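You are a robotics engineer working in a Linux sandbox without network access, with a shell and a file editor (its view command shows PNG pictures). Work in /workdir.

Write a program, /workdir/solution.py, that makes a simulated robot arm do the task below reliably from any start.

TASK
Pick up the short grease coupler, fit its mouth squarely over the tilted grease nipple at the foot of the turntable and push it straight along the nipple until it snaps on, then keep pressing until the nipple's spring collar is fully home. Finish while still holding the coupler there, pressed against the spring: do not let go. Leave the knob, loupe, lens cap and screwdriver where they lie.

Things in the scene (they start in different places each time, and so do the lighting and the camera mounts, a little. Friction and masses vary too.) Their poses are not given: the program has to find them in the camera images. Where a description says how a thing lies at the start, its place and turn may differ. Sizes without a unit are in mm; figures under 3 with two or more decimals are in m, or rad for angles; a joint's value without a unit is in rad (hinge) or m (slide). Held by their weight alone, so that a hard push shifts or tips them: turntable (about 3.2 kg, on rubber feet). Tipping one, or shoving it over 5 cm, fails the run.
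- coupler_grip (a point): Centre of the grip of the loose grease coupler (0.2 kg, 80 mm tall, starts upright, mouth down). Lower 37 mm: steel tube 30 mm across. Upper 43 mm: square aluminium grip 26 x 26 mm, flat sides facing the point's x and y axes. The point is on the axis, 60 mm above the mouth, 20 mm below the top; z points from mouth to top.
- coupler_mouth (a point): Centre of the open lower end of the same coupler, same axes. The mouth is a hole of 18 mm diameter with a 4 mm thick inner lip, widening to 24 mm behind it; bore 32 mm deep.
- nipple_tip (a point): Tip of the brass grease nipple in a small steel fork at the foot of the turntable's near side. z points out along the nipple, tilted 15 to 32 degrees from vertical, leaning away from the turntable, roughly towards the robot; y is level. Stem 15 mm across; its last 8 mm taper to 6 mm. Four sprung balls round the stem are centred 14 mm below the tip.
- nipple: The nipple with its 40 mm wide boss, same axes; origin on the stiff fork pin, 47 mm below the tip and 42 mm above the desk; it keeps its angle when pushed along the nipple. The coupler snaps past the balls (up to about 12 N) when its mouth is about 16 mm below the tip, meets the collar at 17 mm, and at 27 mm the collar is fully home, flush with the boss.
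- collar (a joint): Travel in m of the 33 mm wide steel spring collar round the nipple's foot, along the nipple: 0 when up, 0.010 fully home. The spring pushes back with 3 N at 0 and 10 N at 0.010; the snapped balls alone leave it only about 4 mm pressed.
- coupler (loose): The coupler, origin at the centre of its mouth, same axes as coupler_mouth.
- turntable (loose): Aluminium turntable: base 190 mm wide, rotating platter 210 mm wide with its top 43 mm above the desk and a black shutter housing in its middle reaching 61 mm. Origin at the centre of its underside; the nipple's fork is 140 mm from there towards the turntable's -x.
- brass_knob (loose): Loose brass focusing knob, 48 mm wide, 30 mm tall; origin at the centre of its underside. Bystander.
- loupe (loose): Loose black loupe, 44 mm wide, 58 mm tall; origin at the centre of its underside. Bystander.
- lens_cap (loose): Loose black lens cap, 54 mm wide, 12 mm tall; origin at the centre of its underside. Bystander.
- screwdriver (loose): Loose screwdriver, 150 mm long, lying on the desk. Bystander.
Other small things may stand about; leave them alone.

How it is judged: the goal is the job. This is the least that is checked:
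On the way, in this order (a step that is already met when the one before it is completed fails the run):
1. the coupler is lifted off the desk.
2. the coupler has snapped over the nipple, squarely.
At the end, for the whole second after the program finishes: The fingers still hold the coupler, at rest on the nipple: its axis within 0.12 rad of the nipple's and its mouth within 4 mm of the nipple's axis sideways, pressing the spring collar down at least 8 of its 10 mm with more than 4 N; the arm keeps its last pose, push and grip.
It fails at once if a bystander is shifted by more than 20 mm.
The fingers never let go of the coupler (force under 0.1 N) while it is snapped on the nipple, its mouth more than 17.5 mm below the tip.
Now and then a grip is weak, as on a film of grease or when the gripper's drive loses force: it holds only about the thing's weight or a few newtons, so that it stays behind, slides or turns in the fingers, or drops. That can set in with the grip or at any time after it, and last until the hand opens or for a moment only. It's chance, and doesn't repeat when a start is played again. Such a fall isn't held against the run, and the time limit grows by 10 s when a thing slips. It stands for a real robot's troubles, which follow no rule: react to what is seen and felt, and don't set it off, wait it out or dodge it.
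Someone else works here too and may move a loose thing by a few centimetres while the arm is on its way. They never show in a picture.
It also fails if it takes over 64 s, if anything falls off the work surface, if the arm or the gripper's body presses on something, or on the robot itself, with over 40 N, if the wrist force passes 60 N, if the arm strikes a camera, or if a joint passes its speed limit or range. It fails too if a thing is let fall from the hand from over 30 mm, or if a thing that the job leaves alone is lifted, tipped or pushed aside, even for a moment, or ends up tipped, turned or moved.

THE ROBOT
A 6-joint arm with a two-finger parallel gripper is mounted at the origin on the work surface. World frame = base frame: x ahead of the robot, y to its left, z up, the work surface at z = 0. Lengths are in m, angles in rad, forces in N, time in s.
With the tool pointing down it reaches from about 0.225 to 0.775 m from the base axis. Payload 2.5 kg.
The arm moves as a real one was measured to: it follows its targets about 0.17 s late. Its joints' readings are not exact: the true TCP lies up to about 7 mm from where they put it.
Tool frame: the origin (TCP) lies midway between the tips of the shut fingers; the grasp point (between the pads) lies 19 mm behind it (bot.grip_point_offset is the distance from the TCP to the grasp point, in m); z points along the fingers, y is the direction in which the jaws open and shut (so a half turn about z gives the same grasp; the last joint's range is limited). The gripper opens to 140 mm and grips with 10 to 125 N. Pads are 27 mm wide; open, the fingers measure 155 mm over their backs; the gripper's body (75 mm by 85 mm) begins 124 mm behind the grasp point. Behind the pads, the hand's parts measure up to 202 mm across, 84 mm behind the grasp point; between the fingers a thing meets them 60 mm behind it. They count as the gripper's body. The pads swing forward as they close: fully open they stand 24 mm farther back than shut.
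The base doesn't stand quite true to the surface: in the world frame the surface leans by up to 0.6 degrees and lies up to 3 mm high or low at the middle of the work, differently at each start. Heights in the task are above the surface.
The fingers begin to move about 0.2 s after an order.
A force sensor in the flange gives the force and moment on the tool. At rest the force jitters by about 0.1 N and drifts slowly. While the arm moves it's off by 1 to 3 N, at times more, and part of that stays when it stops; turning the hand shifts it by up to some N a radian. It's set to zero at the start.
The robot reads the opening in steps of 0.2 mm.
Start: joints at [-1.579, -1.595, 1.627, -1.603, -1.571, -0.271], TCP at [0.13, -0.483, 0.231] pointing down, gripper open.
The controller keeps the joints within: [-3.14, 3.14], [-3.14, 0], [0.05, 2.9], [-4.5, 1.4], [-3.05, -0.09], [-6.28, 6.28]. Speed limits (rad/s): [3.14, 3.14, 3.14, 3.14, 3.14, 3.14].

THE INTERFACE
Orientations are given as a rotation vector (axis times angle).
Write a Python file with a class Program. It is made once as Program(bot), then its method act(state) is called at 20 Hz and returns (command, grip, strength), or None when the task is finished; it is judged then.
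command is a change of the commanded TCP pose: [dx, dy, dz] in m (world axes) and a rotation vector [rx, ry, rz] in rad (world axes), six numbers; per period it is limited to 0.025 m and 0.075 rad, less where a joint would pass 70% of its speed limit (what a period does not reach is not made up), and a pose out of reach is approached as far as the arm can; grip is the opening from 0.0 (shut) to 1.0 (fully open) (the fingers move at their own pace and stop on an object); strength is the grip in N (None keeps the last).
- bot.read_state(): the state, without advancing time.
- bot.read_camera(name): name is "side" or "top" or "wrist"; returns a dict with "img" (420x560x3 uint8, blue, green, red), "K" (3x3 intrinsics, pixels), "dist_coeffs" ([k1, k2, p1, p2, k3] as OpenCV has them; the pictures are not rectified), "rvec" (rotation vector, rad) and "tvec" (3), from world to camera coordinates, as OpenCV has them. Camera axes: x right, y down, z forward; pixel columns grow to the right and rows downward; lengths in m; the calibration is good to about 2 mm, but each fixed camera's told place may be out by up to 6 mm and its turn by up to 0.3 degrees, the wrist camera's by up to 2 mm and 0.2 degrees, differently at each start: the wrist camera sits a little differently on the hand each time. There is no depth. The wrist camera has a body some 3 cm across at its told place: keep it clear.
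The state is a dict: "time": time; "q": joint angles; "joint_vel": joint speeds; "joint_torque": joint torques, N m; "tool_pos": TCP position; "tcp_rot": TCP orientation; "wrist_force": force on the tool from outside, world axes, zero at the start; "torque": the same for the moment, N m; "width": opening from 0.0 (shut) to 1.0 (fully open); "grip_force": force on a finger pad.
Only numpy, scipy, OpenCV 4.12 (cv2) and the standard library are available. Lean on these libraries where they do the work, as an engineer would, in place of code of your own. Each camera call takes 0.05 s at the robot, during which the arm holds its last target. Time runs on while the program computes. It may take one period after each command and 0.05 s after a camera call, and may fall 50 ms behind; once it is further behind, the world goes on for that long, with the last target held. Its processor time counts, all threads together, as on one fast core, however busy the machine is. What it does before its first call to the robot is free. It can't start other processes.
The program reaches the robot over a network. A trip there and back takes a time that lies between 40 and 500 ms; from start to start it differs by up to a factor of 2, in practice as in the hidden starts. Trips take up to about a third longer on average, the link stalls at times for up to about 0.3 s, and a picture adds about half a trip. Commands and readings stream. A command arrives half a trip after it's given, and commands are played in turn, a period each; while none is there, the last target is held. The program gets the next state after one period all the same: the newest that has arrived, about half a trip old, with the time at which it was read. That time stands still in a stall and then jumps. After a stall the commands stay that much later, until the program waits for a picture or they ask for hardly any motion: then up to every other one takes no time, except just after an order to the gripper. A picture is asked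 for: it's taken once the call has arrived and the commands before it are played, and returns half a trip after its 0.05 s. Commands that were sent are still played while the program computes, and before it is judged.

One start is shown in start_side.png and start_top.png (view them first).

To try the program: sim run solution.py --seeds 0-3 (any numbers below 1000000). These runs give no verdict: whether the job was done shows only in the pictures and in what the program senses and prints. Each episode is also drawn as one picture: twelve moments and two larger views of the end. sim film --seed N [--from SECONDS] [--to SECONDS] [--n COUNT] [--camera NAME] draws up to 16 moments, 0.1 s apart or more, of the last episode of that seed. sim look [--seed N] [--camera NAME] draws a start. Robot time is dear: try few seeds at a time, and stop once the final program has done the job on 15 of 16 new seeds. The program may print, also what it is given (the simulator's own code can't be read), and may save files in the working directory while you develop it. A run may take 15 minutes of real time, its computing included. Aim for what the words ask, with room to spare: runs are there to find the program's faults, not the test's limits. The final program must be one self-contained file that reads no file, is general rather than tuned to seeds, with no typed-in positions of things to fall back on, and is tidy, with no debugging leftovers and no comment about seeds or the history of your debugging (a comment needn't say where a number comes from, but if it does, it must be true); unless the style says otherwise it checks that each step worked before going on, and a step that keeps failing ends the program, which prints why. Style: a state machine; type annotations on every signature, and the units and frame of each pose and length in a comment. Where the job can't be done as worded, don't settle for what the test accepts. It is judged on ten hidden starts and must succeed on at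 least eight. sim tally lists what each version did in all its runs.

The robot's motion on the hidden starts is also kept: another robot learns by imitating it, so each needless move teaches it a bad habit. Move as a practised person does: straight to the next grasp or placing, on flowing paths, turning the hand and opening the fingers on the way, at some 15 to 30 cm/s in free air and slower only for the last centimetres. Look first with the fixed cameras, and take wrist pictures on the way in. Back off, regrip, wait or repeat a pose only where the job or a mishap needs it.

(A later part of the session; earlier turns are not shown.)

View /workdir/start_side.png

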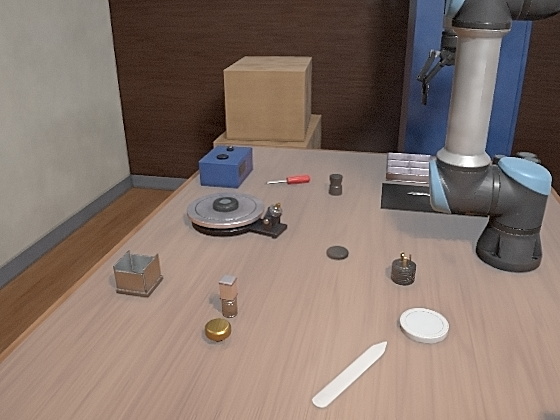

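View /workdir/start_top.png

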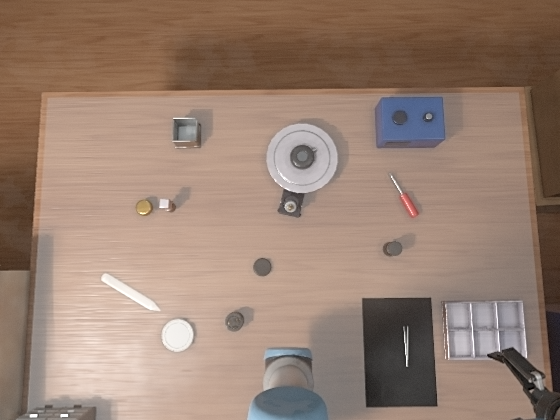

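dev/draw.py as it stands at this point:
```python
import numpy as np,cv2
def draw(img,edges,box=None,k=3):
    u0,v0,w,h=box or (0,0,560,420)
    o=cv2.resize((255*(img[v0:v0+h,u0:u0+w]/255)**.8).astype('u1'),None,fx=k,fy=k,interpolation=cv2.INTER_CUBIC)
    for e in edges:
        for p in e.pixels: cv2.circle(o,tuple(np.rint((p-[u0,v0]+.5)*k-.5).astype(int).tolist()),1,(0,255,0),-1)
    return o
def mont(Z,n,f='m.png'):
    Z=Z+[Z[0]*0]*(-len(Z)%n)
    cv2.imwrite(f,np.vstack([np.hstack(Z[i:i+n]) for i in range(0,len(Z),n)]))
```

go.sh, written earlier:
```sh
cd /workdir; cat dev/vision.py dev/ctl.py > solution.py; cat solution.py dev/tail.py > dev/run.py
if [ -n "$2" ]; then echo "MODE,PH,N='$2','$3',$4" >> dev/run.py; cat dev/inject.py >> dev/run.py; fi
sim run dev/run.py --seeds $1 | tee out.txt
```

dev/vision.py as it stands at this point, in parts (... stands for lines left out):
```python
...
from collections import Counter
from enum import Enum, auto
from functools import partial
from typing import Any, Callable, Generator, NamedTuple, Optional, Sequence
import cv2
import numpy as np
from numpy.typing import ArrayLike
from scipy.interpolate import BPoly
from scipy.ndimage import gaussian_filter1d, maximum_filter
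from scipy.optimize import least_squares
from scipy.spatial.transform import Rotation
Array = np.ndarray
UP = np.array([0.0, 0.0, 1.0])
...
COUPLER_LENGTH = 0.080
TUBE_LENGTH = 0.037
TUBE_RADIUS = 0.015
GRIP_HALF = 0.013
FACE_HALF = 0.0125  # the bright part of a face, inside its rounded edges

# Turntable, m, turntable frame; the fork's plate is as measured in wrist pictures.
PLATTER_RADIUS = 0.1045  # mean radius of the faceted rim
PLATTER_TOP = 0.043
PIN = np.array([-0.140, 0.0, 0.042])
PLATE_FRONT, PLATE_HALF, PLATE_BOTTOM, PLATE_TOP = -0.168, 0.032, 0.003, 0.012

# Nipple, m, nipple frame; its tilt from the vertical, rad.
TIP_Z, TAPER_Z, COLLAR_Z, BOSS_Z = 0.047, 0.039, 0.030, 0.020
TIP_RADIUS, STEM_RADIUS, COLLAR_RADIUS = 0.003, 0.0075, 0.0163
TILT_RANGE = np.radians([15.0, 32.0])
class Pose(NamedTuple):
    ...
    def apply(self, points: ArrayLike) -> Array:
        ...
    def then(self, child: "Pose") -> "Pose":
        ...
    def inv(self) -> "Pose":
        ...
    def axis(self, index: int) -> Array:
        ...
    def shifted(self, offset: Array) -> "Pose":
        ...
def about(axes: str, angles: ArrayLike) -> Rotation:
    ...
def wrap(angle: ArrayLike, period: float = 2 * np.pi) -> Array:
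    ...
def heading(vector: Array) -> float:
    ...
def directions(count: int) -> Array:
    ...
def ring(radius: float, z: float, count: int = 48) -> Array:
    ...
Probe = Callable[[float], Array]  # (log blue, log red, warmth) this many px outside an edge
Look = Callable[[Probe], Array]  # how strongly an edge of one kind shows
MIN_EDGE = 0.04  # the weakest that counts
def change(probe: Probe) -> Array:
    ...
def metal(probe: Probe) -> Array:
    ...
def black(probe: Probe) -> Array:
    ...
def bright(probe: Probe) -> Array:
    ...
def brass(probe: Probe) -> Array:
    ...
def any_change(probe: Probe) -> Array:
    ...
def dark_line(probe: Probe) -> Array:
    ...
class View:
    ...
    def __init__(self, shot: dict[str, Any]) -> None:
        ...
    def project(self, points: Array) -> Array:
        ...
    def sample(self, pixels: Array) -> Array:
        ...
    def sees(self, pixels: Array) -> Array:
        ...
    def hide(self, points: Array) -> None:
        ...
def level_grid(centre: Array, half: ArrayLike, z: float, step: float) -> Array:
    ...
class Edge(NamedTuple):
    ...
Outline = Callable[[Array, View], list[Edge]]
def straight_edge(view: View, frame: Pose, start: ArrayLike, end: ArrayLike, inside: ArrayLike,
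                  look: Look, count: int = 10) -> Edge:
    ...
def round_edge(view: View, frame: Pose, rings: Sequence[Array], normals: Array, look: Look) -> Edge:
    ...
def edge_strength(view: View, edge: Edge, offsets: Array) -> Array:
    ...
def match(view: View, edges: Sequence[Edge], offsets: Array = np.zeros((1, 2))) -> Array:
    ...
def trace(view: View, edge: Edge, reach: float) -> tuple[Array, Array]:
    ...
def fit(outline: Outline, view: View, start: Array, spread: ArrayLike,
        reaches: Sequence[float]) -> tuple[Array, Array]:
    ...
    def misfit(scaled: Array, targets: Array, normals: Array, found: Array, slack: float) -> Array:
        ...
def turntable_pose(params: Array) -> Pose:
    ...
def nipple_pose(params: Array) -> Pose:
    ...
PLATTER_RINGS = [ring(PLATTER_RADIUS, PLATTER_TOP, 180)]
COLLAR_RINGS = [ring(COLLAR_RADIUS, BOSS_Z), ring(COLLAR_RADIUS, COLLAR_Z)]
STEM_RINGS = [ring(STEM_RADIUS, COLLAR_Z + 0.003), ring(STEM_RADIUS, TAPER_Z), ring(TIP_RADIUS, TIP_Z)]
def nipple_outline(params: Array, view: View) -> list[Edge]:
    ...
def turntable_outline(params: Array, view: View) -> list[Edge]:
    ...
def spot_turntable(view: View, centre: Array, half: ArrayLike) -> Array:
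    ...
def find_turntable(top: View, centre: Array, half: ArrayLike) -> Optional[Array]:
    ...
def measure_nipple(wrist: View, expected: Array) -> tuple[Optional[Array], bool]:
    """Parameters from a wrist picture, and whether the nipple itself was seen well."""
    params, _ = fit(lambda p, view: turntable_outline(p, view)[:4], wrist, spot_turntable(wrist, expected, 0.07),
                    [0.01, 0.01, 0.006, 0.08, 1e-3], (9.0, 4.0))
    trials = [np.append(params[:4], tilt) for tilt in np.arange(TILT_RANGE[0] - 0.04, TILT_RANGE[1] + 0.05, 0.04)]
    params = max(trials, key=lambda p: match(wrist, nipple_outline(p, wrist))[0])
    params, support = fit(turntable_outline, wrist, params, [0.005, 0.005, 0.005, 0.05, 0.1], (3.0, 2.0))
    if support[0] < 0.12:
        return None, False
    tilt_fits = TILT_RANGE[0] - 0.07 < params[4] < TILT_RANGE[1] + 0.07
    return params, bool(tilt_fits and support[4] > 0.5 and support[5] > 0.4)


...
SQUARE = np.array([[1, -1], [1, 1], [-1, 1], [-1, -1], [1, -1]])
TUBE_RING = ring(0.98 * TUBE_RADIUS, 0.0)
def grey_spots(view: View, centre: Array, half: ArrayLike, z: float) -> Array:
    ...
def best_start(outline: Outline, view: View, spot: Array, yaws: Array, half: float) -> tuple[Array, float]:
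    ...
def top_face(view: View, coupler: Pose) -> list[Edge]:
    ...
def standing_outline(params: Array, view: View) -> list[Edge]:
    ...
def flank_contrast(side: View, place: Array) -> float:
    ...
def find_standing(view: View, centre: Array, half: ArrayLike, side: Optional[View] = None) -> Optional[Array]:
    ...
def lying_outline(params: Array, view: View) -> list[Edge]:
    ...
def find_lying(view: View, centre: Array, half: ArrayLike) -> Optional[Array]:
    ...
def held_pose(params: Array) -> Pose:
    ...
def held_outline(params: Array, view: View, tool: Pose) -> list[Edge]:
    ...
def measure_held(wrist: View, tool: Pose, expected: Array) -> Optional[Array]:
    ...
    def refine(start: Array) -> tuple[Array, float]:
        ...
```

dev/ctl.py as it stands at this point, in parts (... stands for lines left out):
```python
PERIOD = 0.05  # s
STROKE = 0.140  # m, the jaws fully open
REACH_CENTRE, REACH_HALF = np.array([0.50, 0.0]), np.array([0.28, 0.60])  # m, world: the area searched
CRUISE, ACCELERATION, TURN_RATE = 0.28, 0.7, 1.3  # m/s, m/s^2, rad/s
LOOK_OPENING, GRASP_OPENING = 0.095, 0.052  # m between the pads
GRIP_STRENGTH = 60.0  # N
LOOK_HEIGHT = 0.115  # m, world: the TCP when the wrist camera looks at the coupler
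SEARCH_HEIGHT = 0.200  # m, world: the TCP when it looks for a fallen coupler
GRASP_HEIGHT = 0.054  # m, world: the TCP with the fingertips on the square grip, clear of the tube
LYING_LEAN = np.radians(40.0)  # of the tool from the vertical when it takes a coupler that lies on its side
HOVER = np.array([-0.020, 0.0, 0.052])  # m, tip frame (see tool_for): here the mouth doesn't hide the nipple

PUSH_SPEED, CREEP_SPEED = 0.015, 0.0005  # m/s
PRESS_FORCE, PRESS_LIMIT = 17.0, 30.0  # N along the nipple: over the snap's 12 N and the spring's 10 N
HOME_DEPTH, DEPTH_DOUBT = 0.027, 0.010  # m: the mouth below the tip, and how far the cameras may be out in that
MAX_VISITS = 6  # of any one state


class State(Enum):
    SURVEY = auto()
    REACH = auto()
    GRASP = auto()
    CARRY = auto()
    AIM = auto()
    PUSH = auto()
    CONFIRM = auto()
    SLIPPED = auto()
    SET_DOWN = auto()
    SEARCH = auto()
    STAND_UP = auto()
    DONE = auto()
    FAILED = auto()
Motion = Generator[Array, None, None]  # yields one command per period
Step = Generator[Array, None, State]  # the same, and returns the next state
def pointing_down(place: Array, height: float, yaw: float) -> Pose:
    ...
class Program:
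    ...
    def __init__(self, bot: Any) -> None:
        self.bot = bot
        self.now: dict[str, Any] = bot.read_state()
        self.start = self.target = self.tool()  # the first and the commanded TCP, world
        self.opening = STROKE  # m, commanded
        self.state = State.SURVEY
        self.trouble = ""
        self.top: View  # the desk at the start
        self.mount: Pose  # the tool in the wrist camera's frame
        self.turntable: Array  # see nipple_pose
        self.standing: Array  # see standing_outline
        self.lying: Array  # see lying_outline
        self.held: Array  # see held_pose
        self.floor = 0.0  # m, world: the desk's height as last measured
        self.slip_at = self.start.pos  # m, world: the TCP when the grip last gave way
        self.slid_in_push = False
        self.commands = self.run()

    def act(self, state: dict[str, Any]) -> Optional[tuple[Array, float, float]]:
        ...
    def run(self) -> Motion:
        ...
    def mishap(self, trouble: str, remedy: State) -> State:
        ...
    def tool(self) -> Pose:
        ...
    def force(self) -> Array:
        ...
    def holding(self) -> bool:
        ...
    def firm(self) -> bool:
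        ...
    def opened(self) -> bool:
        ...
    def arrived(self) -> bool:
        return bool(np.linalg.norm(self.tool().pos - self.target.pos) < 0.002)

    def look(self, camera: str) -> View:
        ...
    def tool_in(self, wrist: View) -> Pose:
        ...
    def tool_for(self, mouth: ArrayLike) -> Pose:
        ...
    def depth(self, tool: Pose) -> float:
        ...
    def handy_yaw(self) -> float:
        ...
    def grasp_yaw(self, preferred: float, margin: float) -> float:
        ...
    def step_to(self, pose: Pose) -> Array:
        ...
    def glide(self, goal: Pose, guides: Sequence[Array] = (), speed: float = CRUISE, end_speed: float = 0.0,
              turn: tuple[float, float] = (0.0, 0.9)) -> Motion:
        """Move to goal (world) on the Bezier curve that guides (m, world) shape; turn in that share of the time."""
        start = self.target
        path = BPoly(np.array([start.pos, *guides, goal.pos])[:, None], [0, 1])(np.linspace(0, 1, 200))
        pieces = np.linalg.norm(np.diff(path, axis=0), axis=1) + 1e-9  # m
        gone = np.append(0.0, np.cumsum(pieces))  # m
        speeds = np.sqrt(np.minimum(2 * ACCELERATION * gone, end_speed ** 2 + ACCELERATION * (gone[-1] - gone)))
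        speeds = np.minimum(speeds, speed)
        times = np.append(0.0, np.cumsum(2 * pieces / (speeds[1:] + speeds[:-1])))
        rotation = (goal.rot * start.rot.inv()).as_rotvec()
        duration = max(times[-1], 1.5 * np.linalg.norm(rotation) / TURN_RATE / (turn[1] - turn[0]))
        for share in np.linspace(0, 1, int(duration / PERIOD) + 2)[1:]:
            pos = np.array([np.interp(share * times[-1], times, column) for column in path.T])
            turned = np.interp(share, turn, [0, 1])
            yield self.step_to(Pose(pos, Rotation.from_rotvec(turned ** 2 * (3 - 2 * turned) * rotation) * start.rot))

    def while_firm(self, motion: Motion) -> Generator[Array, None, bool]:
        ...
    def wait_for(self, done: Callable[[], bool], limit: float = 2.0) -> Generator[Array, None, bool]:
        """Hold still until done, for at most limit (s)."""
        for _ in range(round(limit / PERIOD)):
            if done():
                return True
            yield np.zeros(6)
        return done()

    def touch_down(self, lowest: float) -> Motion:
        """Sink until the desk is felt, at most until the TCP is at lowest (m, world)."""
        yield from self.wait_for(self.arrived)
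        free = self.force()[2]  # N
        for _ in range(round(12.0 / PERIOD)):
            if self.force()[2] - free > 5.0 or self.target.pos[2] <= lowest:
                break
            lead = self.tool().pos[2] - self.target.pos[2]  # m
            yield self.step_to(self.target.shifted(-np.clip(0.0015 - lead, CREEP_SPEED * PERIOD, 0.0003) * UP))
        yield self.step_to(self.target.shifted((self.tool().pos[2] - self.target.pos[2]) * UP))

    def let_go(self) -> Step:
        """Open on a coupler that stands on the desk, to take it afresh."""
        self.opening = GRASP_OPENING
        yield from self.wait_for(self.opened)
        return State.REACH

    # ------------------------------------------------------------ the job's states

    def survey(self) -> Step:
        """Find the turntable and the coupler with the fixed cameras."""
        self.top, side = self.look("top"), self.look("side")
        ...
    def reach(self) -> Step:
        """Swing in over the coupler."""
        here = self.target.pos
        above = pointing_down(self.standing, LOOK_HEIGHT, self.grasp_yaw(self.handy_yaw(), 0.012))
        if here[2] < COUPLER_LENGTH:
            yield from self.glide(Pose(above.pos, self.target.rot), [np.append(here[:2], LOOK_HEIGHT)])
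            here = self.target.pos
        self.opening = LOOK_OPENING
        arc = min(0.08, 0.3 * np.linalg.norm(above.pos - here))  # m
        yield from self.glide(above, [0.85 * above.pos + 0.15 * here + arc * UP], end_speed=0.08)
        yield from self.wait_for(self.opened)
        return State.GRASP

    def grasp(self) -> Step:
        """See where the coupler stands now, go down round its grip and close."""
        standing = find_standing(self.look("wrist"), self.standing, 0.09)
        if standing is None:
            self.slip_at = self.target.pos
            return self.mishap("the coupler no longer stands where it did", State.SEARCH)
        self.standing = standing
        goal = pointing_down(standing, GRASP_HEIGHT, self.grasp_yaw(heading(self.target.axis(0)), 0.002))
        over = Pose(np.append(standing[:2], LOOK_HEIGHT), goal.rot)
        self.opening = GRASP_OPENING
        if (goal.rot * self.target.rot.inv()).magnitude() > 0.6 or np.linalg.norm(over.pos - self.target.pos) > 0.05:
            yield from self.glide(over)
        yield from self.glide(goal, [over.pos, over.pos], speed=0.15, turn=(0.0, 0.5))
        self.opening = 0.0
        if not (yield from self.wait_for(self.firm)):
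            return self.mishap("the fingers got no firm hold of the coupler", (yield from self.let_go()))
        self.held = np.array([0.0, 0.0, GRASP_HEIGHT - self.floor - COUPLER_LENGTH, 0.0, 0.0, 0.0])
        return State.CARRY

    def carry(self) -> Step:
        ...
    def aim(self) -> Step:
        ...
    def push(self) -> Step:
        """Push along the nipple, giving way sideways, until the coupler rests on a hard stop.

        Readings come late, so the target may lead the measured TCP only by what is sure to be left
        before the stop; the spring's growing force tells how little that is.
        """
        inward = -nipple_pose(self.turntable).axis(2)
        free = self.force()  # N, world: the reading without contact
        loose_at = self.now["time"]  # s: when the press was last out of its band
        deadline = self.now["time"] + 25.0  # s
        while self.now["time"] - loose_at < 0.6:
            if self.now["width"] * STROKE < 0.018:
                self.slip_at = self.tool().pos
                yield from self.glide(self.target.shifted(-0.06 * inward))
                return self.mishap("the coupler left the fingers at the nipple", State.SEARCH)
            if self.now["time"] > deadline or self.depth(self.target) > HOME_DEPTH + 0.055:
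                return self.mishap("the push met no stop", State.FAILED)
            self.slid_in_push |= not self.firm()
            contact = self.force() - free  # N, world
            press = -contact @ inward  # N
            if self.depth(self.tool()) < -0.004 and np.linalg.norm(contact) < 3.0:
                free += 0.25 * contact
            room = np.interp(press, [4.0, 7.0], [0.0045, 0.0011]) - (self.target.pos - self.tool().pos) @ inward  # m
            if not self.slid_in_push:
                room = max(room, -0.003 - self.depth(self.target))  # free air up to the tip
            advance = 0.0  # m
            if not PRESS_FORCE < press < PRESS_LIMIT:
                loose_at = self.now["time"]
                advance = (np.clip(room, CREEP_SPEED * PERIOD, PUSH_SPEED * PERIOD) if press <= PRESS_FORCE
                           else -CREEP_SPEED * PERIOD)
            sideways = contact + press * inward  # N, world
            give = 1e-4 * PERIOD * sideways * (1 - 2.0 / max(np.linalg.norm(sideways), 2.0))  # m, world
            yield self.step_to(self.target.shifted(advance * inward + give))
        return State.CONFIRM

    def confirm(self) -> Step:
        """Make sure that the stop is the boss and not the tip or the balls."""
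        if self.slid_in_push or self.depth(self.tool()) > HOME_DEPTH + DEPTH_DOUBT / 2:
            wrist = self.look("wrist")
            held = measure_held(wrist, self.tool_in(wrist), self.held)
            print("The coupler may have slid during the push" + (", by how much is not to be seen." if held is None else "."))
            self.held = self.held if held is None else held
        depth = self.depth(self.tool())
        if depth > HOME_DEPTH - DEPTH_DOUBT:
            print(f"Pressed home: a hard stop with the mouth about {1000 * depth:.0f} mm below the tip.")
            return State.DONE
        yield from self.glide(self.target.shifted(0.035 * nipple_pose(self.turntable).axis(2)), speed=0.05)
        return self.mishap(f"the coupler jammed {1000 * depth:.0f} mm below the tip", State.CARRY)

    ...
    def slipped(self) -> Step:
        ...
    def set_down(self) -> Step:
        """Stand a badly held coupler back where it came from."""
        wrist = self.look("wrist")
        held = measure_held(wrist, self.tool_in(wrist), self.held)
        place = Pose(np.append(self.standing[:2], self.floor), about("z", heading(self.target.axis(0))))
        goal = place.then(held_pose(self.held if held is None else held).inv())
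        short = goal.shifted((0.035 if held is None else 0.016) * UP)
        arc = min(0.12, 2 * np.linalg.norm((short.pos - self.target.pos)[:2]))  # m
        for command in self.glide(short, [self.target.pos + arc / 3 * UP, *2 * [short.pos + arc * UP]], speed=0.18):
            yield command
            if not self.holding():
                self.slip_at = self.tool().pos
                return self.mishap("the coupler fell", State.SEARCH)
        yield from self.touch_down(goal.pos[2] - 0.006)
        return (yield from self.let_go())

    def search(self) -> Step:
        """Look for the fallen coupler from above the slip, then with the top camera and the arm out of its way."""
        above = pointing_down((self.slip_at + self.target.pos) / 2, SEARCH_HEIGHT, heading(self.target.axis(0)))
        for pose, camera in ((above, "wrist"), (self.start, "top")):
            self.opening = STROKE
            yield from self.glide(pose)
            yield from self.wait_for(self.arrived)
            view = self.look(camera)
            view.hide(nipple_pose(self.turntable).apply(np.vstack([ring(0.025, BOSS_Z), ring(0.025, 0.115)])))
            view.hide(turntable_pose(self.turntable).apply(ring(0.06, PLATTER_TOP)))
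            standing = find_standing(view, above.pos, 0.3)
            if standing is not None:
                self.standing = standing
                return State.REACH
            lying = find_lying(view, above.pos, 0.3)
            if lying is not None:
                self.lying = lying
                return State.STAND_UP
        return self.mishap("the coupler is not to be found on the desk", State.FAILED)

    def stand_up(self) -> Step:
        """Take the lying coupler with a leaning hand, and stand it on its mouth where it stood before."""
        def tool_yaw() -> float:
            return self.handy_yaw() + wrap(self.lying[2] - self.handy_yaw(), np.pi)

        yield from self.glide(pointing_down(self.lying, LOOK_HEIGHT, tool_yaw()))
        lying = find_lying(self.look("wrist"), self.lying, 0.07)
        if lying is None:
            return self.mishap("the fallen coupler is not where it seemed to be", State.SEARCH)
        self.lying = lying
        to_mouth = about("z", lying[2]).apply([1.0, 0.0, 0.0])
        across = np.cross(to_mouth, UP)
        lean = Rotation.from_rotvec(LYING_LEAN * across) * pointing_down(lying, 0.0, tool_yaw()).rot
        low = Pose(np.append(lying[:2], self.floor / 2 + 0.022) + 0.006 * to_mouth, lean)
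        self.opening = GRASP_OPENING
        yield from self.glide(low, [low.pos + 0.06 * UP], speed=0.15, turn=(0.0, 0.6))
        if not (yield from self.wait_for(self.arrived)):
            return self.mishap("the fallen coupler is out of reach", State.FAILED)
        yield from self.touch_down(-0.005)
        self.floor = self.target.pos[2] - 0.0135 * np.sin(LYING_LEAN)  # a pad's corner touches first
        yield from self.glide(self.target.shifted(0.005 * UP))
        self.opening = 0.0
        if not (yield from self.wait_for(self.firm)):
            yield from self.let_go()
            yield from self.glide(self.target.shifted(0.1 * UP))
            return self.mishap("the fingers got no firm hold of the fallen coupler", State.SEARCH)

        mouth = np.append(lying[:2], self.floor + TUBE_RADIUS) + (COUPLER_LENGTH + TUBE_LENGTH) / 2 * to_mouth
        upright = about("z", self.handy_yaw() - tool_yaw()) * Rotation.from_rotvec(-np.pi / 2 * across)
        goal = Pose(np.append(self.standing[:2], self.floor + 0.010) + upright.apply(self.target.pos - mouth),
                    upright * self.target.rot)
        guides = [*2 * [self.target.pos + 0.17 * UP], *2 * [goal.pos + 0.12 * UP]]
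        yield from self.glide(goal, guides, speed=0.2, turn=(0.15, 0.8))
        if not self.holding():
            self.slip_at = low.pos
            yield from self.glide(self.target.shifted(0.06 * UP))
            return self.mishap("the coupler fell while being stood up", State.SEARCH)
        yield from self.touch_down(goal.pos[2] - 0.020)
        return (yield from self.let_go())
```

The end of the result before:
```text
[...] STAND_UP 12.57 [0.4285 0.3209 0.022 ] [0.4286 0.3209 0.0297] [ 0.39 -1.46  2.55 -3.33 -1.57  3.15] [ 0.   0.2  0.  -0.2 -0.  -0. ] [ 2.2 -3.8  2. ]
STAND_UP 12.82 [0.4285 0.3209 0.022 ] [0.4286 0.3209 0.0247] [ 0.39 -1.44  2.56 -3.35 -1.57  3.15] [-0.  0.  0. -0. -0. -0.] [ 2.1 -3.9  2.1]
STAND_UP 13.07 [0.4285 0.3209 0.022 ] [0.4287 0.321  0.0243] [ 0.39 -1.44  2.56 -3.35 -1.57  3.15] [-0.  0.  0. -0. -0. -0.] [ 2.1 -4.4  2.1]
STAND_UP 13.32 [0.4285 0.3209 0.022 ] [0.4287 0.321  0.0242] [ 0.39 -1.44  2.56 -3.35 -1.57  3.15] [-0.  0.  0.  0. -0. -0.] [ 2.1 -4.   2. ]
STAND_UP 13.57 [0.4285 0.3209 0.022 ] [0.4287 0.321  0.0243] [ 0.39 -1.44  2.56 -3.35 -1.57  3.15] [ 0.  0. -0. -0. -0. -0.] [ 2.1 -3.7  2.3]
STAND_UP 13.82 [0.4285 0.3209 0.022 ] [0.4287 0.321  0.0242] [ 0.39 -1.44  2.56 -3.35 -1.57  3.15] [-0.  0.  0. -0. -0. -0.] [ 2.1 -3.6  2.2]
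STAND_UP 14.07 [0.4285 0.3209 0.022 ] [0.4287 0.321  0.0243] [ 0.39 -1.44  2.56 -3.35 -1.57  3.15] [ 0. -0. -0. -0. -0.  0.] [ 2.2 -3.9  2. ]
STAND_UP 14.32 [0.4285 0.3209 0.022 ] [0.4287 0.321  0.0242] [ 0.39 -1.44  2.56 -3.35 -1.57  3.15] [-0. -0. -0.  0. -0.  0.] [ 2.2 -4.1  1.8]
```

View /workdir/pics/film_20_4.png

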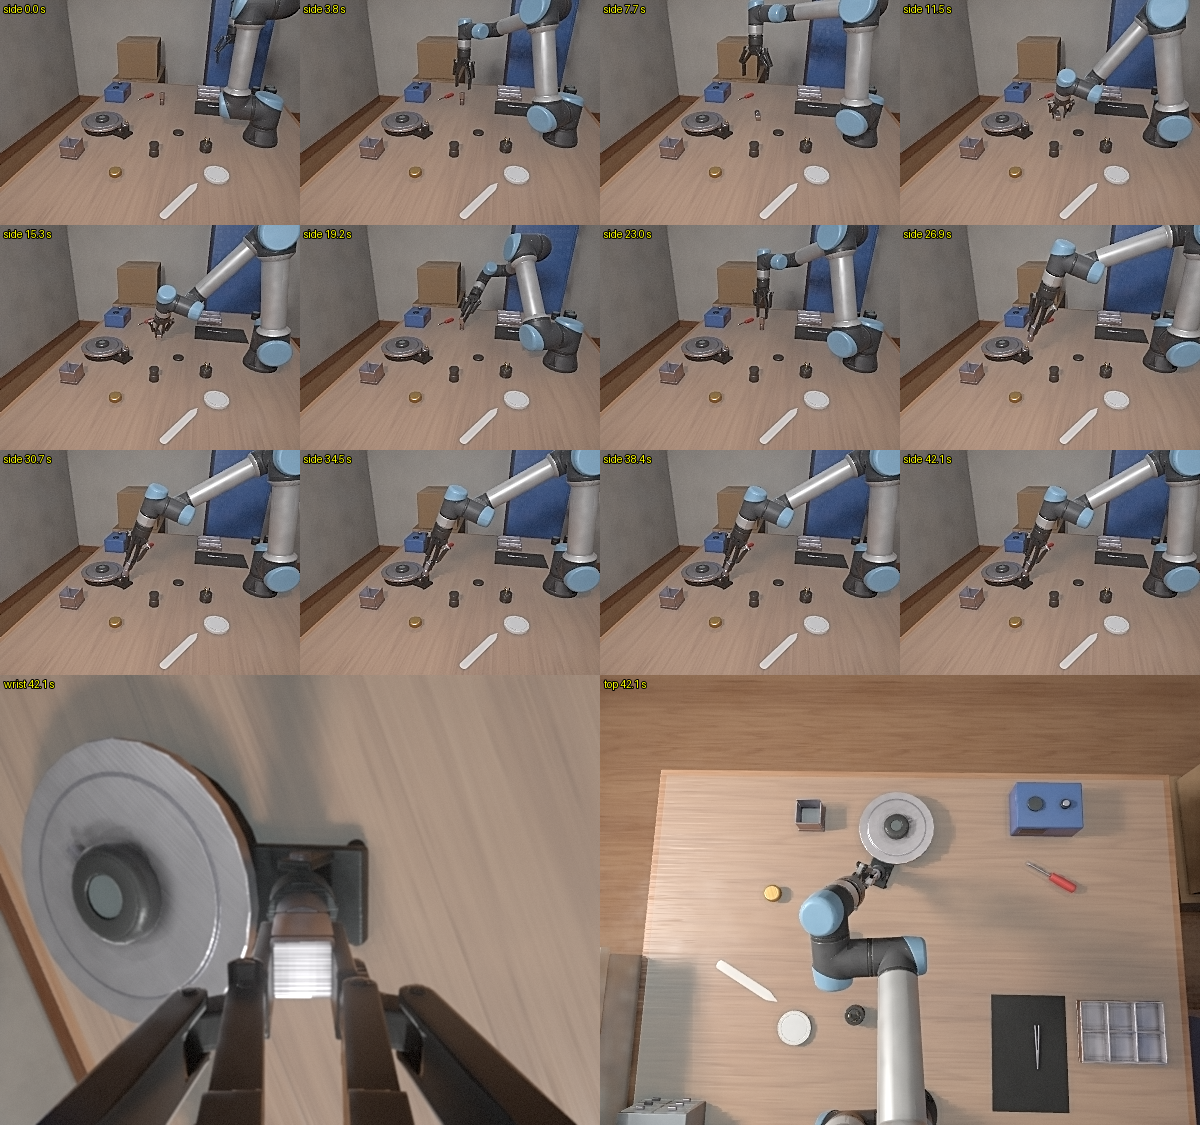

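```bash
cd /workdir; cat > dev/t7.py <<'E'
from vision import *
import vision
from draw import *
import pickle,glob
np.set_printoptions(precision=2,suppress=True,linewidth=170)
P,L=pickle.load(open('data/p1.pkl','rb'));W=P[2:]
tt=np.array([.7035,-.029,.005,-.362,.427]);Z=[]
def ov(c,v,p):
    n=nipple_pose(p);pts=np.vstack([[[0,y,0] for y in(-.034,.034)],ring(.02,.02,24),ring(.0165,.03,24),ring(.003,.047,8)])
    u,w=v.project(n.apply([0,0,.02])).astype(int)
    return draw(c['img'],turntable_outline(p,v)[:4]+[Edge(v.project(n.apply(pts)),0,0)],(u-60,w-60,120,120),5)
for i in (4,5,6):
    v=View(W[i]);p,s=fit(turntable_outline,v,tt,[.005,.005,.005,.05,.1],(6,3,2));print(p*1000);Z.append(ov(W[i],v,p))
for k in('22556','00903','69258','33293','02347','68744'):
    P,L,d=pickle.load(open(f'data/r{k}.pkl','rb'));c=[p for p in P if p['phase']=='AIM'][-1];v=View(c);p=d['turntable'];Z.append(ov(c,v,p))
    E=turntable_outline(p,v);g=[np.where(f,((t-e.pixels)*e.normals).sum(1),np.nan) for e in E for t,f in [trace(v,e,3)]]
    print(k,p[4],g[0].reshape(12,10).mean(1),[np.nanmean(x).round(2) for x in g[1:3]],g[4].reshape(8,5).mean(1),g[5].reshape(4,5).mean(1))
mont(Z,3)
E
python3 dev/t7.py
```

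View /workdir/m.png

```text
[ 703.93  -29.03    5.29 -361.09  440.  ]
[ 703.24  -28.91    5.24 -362.7   426.01]
[ 702.45  -28.85    4.43 -365.37  434.24]
22556 0.23496741935637872 [-0.8  -1.28 -0.8  -0.1   0.68  0.53   nan -0.6  -0.18  0.35  0.88  0.32] [np.float64(-0.27), np.float64(-0.57)] [ 0.1  -0.45 -0.45  0.75   nan  0.5   0.45  1.1 ] [nan nan nan 0.4]
00903 0.2326005156034062 [-0.63 -0.5  -0.2  -0.1   0.2   0.2  -0.13 -0.6   0.23  0.05  0.2  -0.3 ] [np.float64(0.32), np.float64(-0.12)] [ 0.05   nan   nan -0.45 -0.3   0.05 -0.4  -0.05] [-1.35   nan   nan  0.15]
69258 0.34935957152193065 [-0.92   nan   nan   nan  0.48   nan   nan   nan   nan   nan   nan   nan] [np.float64(-0.02), np.float64(-2.35)] [nan nan nan nan nan nan nan nan] [ 1.2  nan -1.2  nan]
33293 0.445022310365387 [-0.4  -0.15  0.42 -0.1  -0.1    nan   nan   nan   nan  0.08 -0.23 -0.4 ] [np.float64(1.17), np.float64(0.8)] [ 0.05  0.05  0.15  0.35  0.1  -0.95 -0.55  0.4 ] [-0.9 -1.8 -1.  -1.2]
02347 0.48788755971864206 [-0.08  0.07 -0.23 -0.53   nan   nan -0.12 -0.    0.15 -0.2  -0.08 -0.02] [np.float64(0.07), np.float64(0.0)] [ 0.1   0.55  0.65  0.65  0.1  -0.35  0.    0.45] [-1.85 -2.05 -0.7  -0.75]
68744 0.28584323333357786 [ 0.12 -0.42 -0.73 -0.85 -0.62  0.3   0.55  0.3  -0.4  -0.37  0.25  0.43] [np.float64(0.07), np.float64(-0.5)] [-0.15  0.1  -0.35 -0.65  0.1   0.45 -0.   -0.45] [-1.9    nan -1.85  0.2 ]
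```

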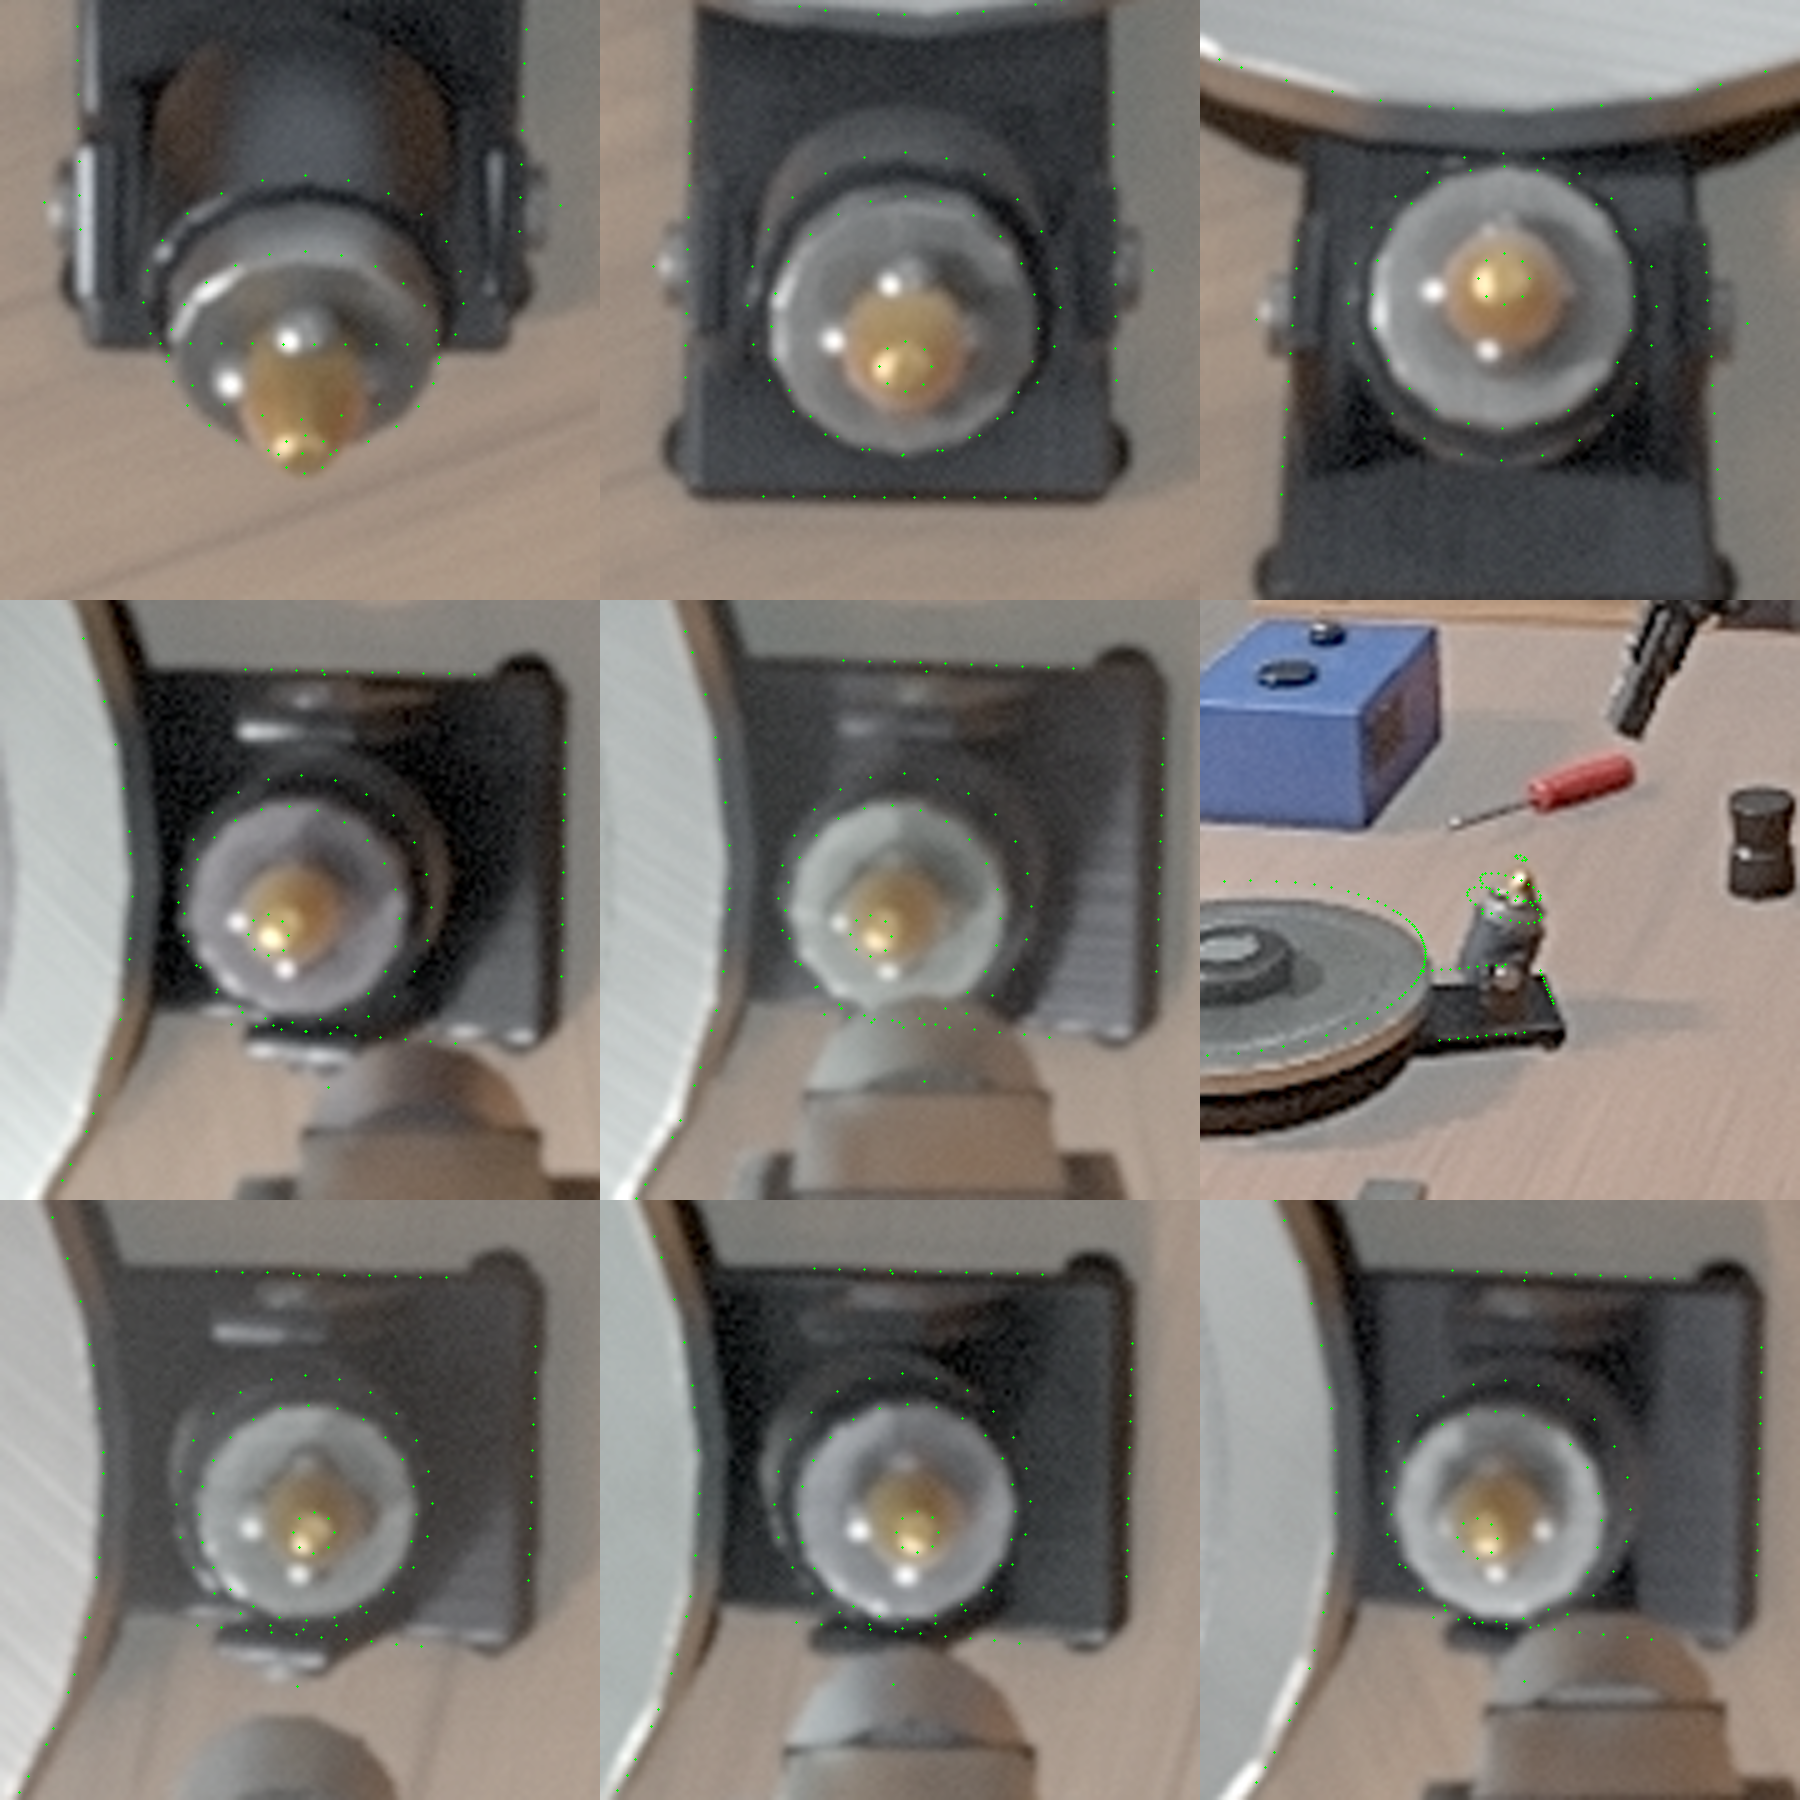

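```bash
cd /workdir; python3 - <<'E'
def rep(a,b):
    global s
    assert a in s,a
    s=s.replace(a,b)
s=open('dev/vision.py').read()
rep("PLATTER_RADIUS = 0.1045  # mean radius of the faceted rim","PLATTER_RADIUS = 0.105")
rep("TILT_RANGE[0] - 0.07 < params[4] < TILT_RANGE[1] + 0.07","TILT_RANGE[0] - 0.08 < params[4] < TILT_RANGE[1] + 0.08")
open('dev/vision.py','w').write(s)
s=open('dev/ctl.py').read()
rep("turn: tuple[float, float] = (0.0, 0.9)) -> Motion","turn: tuple[float, float] = (0.0, 0.9), turn_rate: float = TURN_RATE) -> Motion")
rep("np.linalg.norm(rotation) / TURN_RATE","np.linalg.norm(rotation) / turn_rate")
rep("""speed=0.15, turn=(0.0, 0.6))
        if not (yield from self.wait_for(self.arrived)):""","""speed=0.15, turn=(0.0, 0.8), turn_rate=0.7)
        if (yield from self.settle()) > 0.008:""")
rep("speed=0.2, turn=(0.15, 0.8))","speed=0.2, turn=(0.1, 0.85), turn_rate=0.9)")
rep("""        yield from self.wait_for(self.arrived)
        free =""","""        yield from self.settle()
        free =""")
rep("""            yield from self.wait_for(self.arrived)
            view =""","""            yield from self.settle()
            view =""")
rep("    def touch_down(",'''    def settle(self) -> Generator[Array, None, float]:
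        """Let the arm catch up.  Returns how far short (m) the controller's limits have left it."""
        if (yield from self.wait_for(self.arrived)):
            return 0.0
        wanted, self.target = self.target, self.tool()
        return float(np.linalg.norm(wanted.pos - self.target.pos))

    def touch_down(''')
open('dev/ctl.py','w').write(s)
E
cat > dev/inject.py <<'E'

_B2=Program
class Program(_B2):
    n=0;on=False;used=False
    def survey(s):
        r=yield from super().survey()
        if MODE=='tt': s.turntable[:2]+=[.02,-.035]
        return r
    def act(s,st):
        if s.on and MODE=='weak': st=dict(st,grip_force=7.)
        r=super().act(st)
        if r is None: return r
        if s.state.name==PH and not s.used:
            s.n+=1
            if s.n==N: s.on=s.used=True;s.k=0
        if s.on:
            s.k+=1
            if r[1]>0: s.on=False
            elif MODE=='drop':
                if s.k>6: s.on=False
                return r[0],.22,r[2]
        return r
if MODE=='aim':
    _m=measure_nipple;_c=[]
    def measure_nipple(w,e):
        p,ok=_m(w,e)
        if not _c: _c.append(1);p[1]+=N/1000
        return p,ok
E
(bash dev/go.sh 6 drop CARRY 14; bash dev/go.sh 15 weak CARRY 22; bash dev/go.sh 16 tt X 0; bash dev/go.sh 17 aim X 4;  bash dev/go.sh 18 aim X 10) | grep -v -e drawn -e "^1 run"
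```

```text
seed 6: stopped at 32.71 s: the force at the wrist passed 60 N (32.71 s, 0.96 s of it while the program computed)
  peaks (forces smoothed over 0.04 s; joint_speed as a share of its limit): {'wrist_N': 62.95, 'joint_speed': 0.67}
  printed:
    7.7 s: the grip gave way while carrying.
    30.5 s: the fingers got no firm hold of the coupler.
seed 15: ran (27.63 s, 0.2 s of it while the program computed)
  peaks (forces smoothed over 0.04 s; joint_speed as a share of its limit): {'wrist_N': 24.52, 'joint_speed': 0.36}
  printed:
    7.2 s: the grip gave way while carrying.
    Pressed home: a hard stop with the mouth about 28 mm below the tip.
    REACH 1.1 GRASP 4.6 CARRY 5.9 SLIPPED 7.2 SET_DOWN 7.9 REACH 14.1 GRASP 15.9 CARRY 17.7 AIM 19.6 PUSH 20.4 DONE 25.6
    tt [ 0.6986 -0.0174  0.0063 -0.3992  0.4205] held [ 0.0014 -0.0005 -0.0301  0.0051 -0.0257  0.0055]
    press 25.5 side 5.1 grip 62
    KEY 84004
seed 16: ran (16.77 s, 0.25 s of it while the program computed)
  peaks (forces smoothed over 0.04 s; joint_speed as a share of its limit): {'wrist_N': 29.45, 'joint_speed': 0.26}; upsets: ['coupler was moved 20 mm at 2.6 s']
  printed:
    7.8 s: the nipple is not in clear view.
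    Pressed home: a hard stop with the mouth about 27 mm below the tip.
    REACH 1.0 GRASP 3.5 CARRY 4.9 AIM 7.0 PUSH 9.1 DONE 14.8
    tt [ 0.6395  0.041   0.0101 -0.1313  0.4589] held [ 0.0037  0.0013 -0.0366  0.0028  0.0002  0.0035]
    press 23.9 side 2.6 grip 63
    KEY 14146
seed 17: ran (14.45 s, 0.19 s of it while the program computed)
  peaks (forces smoothed over 0.04 s; joint_speed as a share of its limit): {'wrist_N': 21.33, 'joint_speed': 0.23}
  printed:
    Pressed home: a hard stop with the mouth about 27 mm below the tip.
    REACH 0.7 GRASP 2.9 CARRY 4.1 AIM 6.3 PUSH 7.1 DONE 12.6
    tt [ 0.6442 -0.0961  0.0083 -0.115   0.3022] held [ 0.0024  0.0014 -0.0323  0.0059 -0.0042 -0.0067]
    press 22.3 side 4.0 grip 63
    KEY 20117
seed 18: ran (23.07 s, 0.29 s of it while the program computed)
  peaks (forces smoothed over 0.04 s; joint_speed as a share of its limit): {'wrist_N': 49.43, 'joint_speed': 0.34}; upsets: ['coupler was moved 35 mm at 4.4 s']
  printed:
    14.7 s: the coupler jammed 5 mm below the tip.
    Pressed home: a hard stop with the mouth about 28 mm below the tip.
    REACH 0.9 GRASP 5.0 CARRY 6.5 AIM 8.4 PUSH 9.2 CONFIRM 13.8 CARRY 14.7 AIM 15.5 PUSH 16.4 DONE 21.2
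    tt [ 0.6571  0.0958  0.0089 -0.3722  0.5468] held [ 0.0038  0.0018 -0.0343  0.0105 -0.0081  0.0091]
    press 26.0 side 3.6 grip 63
    KEY 24531
```

```bash
cd /workdir; sim film --seed 6 --from 13 --to 32.7 --n 16 --camera wrist; cp $(ls -t pics/* | head -1) m.png; sim film --seed 6 --from 21 --to 32.7 --n 12; cp $(ls -t pics/* | head -1) m2.png
```

View /workdir/m.png

View /workdir/m2.png

```text
picture: /workdir/pics/part_1_6.png
picture: /workdir/pics/part_2_6.png
```

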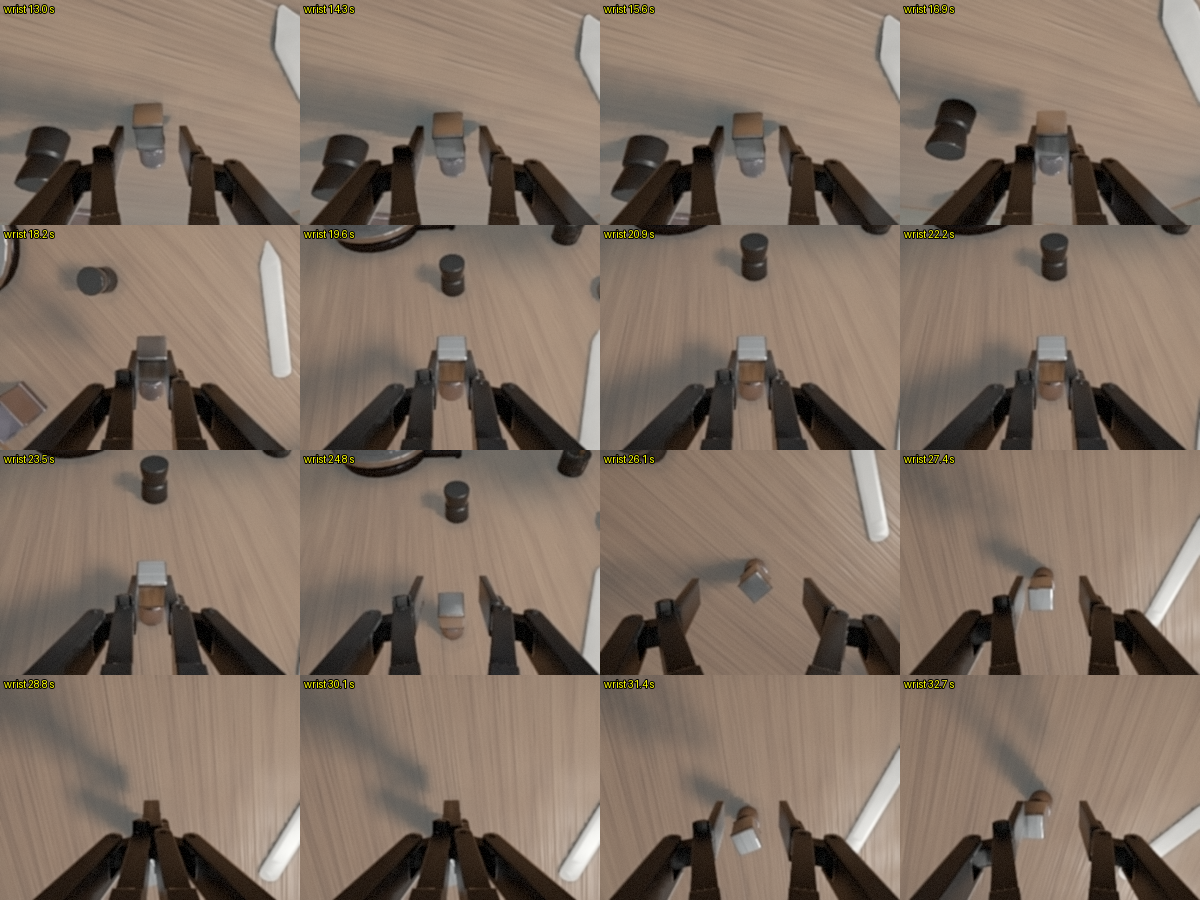

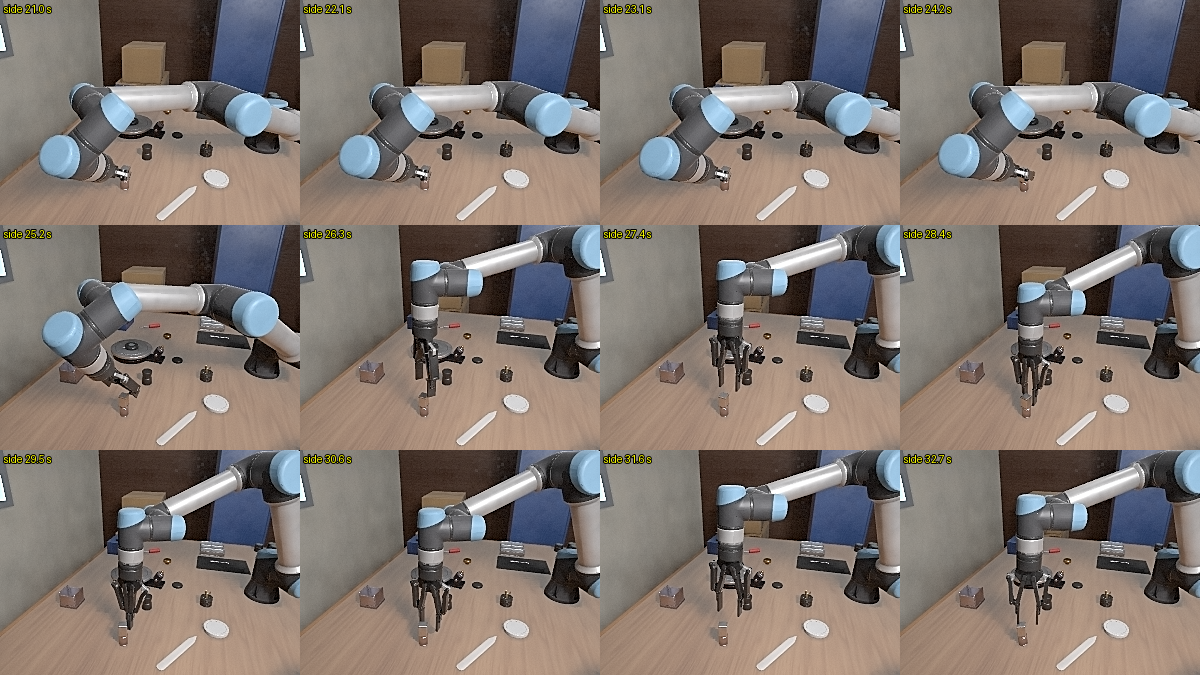

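```bash
cd /workdir; python3 - <<'E'
def rep(a,b):
    global s
    assert a in s,a
    s=s.replace(a,b)
s=open('dev/ctl.py').read()
rep("""        upright = about("z", self.handy_yaw() - tool_yaw()) * Rotation.from_rotvec(-np.pi / 2 * across)
""","""        # The wrist swings over to the mouth's side: turn that side a little towards the base, well within reach.
        turns = heading(self.standing) + np.array([-2.0, 2.0]) - lying[2]  # rad, about the vertical
        turn = turns[np.argmin(np.abs(wrap(tool_yaw() + turns - self.handy_yaw())))]
        upright = about("z", turn) * Rotation.from_rotvec(-np.pi / 2 * across)
""")
rep("""        return bool(np.linalg.norm(self.tool().pos - self.target.pos) < 0.002)
""","""        gap = self.target.inv().then(self.tool())
        return bool(np.linalg.norm(gap.pos) < 0.002 and gap.rot.magnitude() < 0.01)
""")
rep("""        if here[2] < COUPLER_LENGTH:
            yield from self.glide(Pose(above.pos, self.target.rot), [np.append(here[:2], LOOK_HEIGHT)])
            here = self.target.pos
""","")
rep('''    def let_go(self) -> Step:
        """Open on a coupler that stands on the desk, to take it afresh."""
        self.opening = GRASP_OPENING
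        yield from self.wait_for(self.opened)
        return State.REACH
''','''    def let_go(self) -> Motion:
        """Open on a coupler that rests on the desk, rise clear of it and point the tool down."""
        self.opening = GRASP_OPENING
        yield from self.wait_for(self.opened)
        above = pointing_down(self.target.pos, LOOK_HEIGHT, heading(self.target.axis(0)))
        yield from self.glide(Pose(above.pos, self.target.rot))
        self.opening = LOOK_OPENING
        yield from self.glide(above, turn_rate=0.8)
        yield from self.settle()
''')
rep("""            return self.mishap("the fingers got no firm hold of the coupler", (yield from self.let_go()))""","""            yield from self.let_go()
            return self.mishap("the fingers got no firm hold of the coupler", State.REACH)""")
rep("        return (yield from self.let_go())","        yield from self.let_go()\n        return State.REACH")
rep("            yield from self.glide(self.target.shifted(0.1 * UP))\n","")
rep("MAX_VISITS = 6","MAX_VISITS = 8")
rep("+ 25.0  # s","+ 35.0  # s")
rep("""            print("The coupler may have slid during the push" + (", by how much is not to be seen." if held is None else "."))
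            self.held = self.held if held is None else held
""","""            if held is None:
                print("The coupler may have slid during the push; the picture doesn't show how far.")
            else:
                print(f"The coupler slid about {1000 * abs(held[2] - self.held[2]):.0f} mm during the push.")
                self.held = held
""")
rep("""            print(f"Pressed home: a hard stop with the mouth about {1000 * depth:.0f} mm below the tip.")""","""            print(f"Pressed home with {self.press:.0f} N, the mouth about {1000 * depth:.0f} mm below the tip.")""")
rep("""            press = -contact @ inward  # N""","""            self.press = press = -contact @ inward""")
rep("""        self.slid_in_push = False
""","""        self.slid_in_push = False
        self.press = 0.0  # N, along the nipple
""")
open('dev/ctl.py','w').write(s)
E
(bash dev/go.sh 6 drop CARRY 14; bash dev/go.sh 19-20 drop CARRY 26) | grep -v -e "^. run"
```

```text
seed 6: ran (39.56 s, 1.32 s of it while the program computed)
  peaks (forces smoothed over 0.04 s; joint_speed as a share of its limit): {'wrist_N': 17.03, 'joint_speed': 0.46}
  printed:
    7.7 s: the grip gave way while carrying.
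    34.6 s: the nipple is not in clear view.
    35.1 s: the nipple is not in clear view.
    35.6 s: the nipple is not in clear view.
    36.0 s: the nipple is not in clear view.
    36.5 s: the nipple is not in clear view.
    36.8 s: the nipple is not in clear view.
    37.2 s: the nipple is not in clear view.
    37.7 s: the nipple is not in clear view.
    Giving up: the nipple is not in clear view.
    REACH 0.8 GRASP 5.2 CARRY 6.5 SLIPPED 7.7 SEARCH 7.9 STAND_UP 9.1 REACH 27.2 GRASP 30.0 CARRY 31.4 AIM 34.0
    tt [0.6248 0.0229 0.0066 0.0071 0.4102] held [ 0.      0.     -0.0326  0.      0.      0.    ]
    press -0.2 side 1.0 grip 60
    KEY 17057
seed 6 drawn, picture: /workdir/pics/film_28_6.png
seed 19: stopped at 13.82 s: the force at the wrist passed 60 N (13.82 s, 0.82 s of it while the program computed)
  peaks (forces smoothed over 0.04 s; joint_speed as a share of its limit): {'wrist_N': 60.45, 'joint_speed': 0.42}
  printed:
    8.3 s: the grip gave way while carrying.
seed 20: ran (13.97 s, 0.96 s of it while the program computed)
  peaks (forces smoothed over 0.04 s; joint_speed as a share of its limit): {'wrist_N': 7.95, 'joint_speed': 0.42}; upsets: ['coupler was moved 26 mm at 2.3 s']
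  printed:
    6.5 s: the grip gave way while carrying.
    11.7 s: the coupler is not to be found on the desk.
    Giving up: the coupler is not to be found on the desk.
    REACH 0.8 GRASP 3.3 CARRY 4.7 SLIPPED 6.5 SEARCH 6.7 FAILED 11.7
    tt [ 0.6653 -0.0018 -0.      0.0228  0.4101] held [ 0.     0.    -0.026  0.     0.     0.   ]
    press 1.8 side 0.9 grip 0
    KEY 03027
seed 19 drawn, picture: /workdir/pics/film_30_19.png
seed 20 drawn, picture: /workdir/pics/film_30_20.png
```

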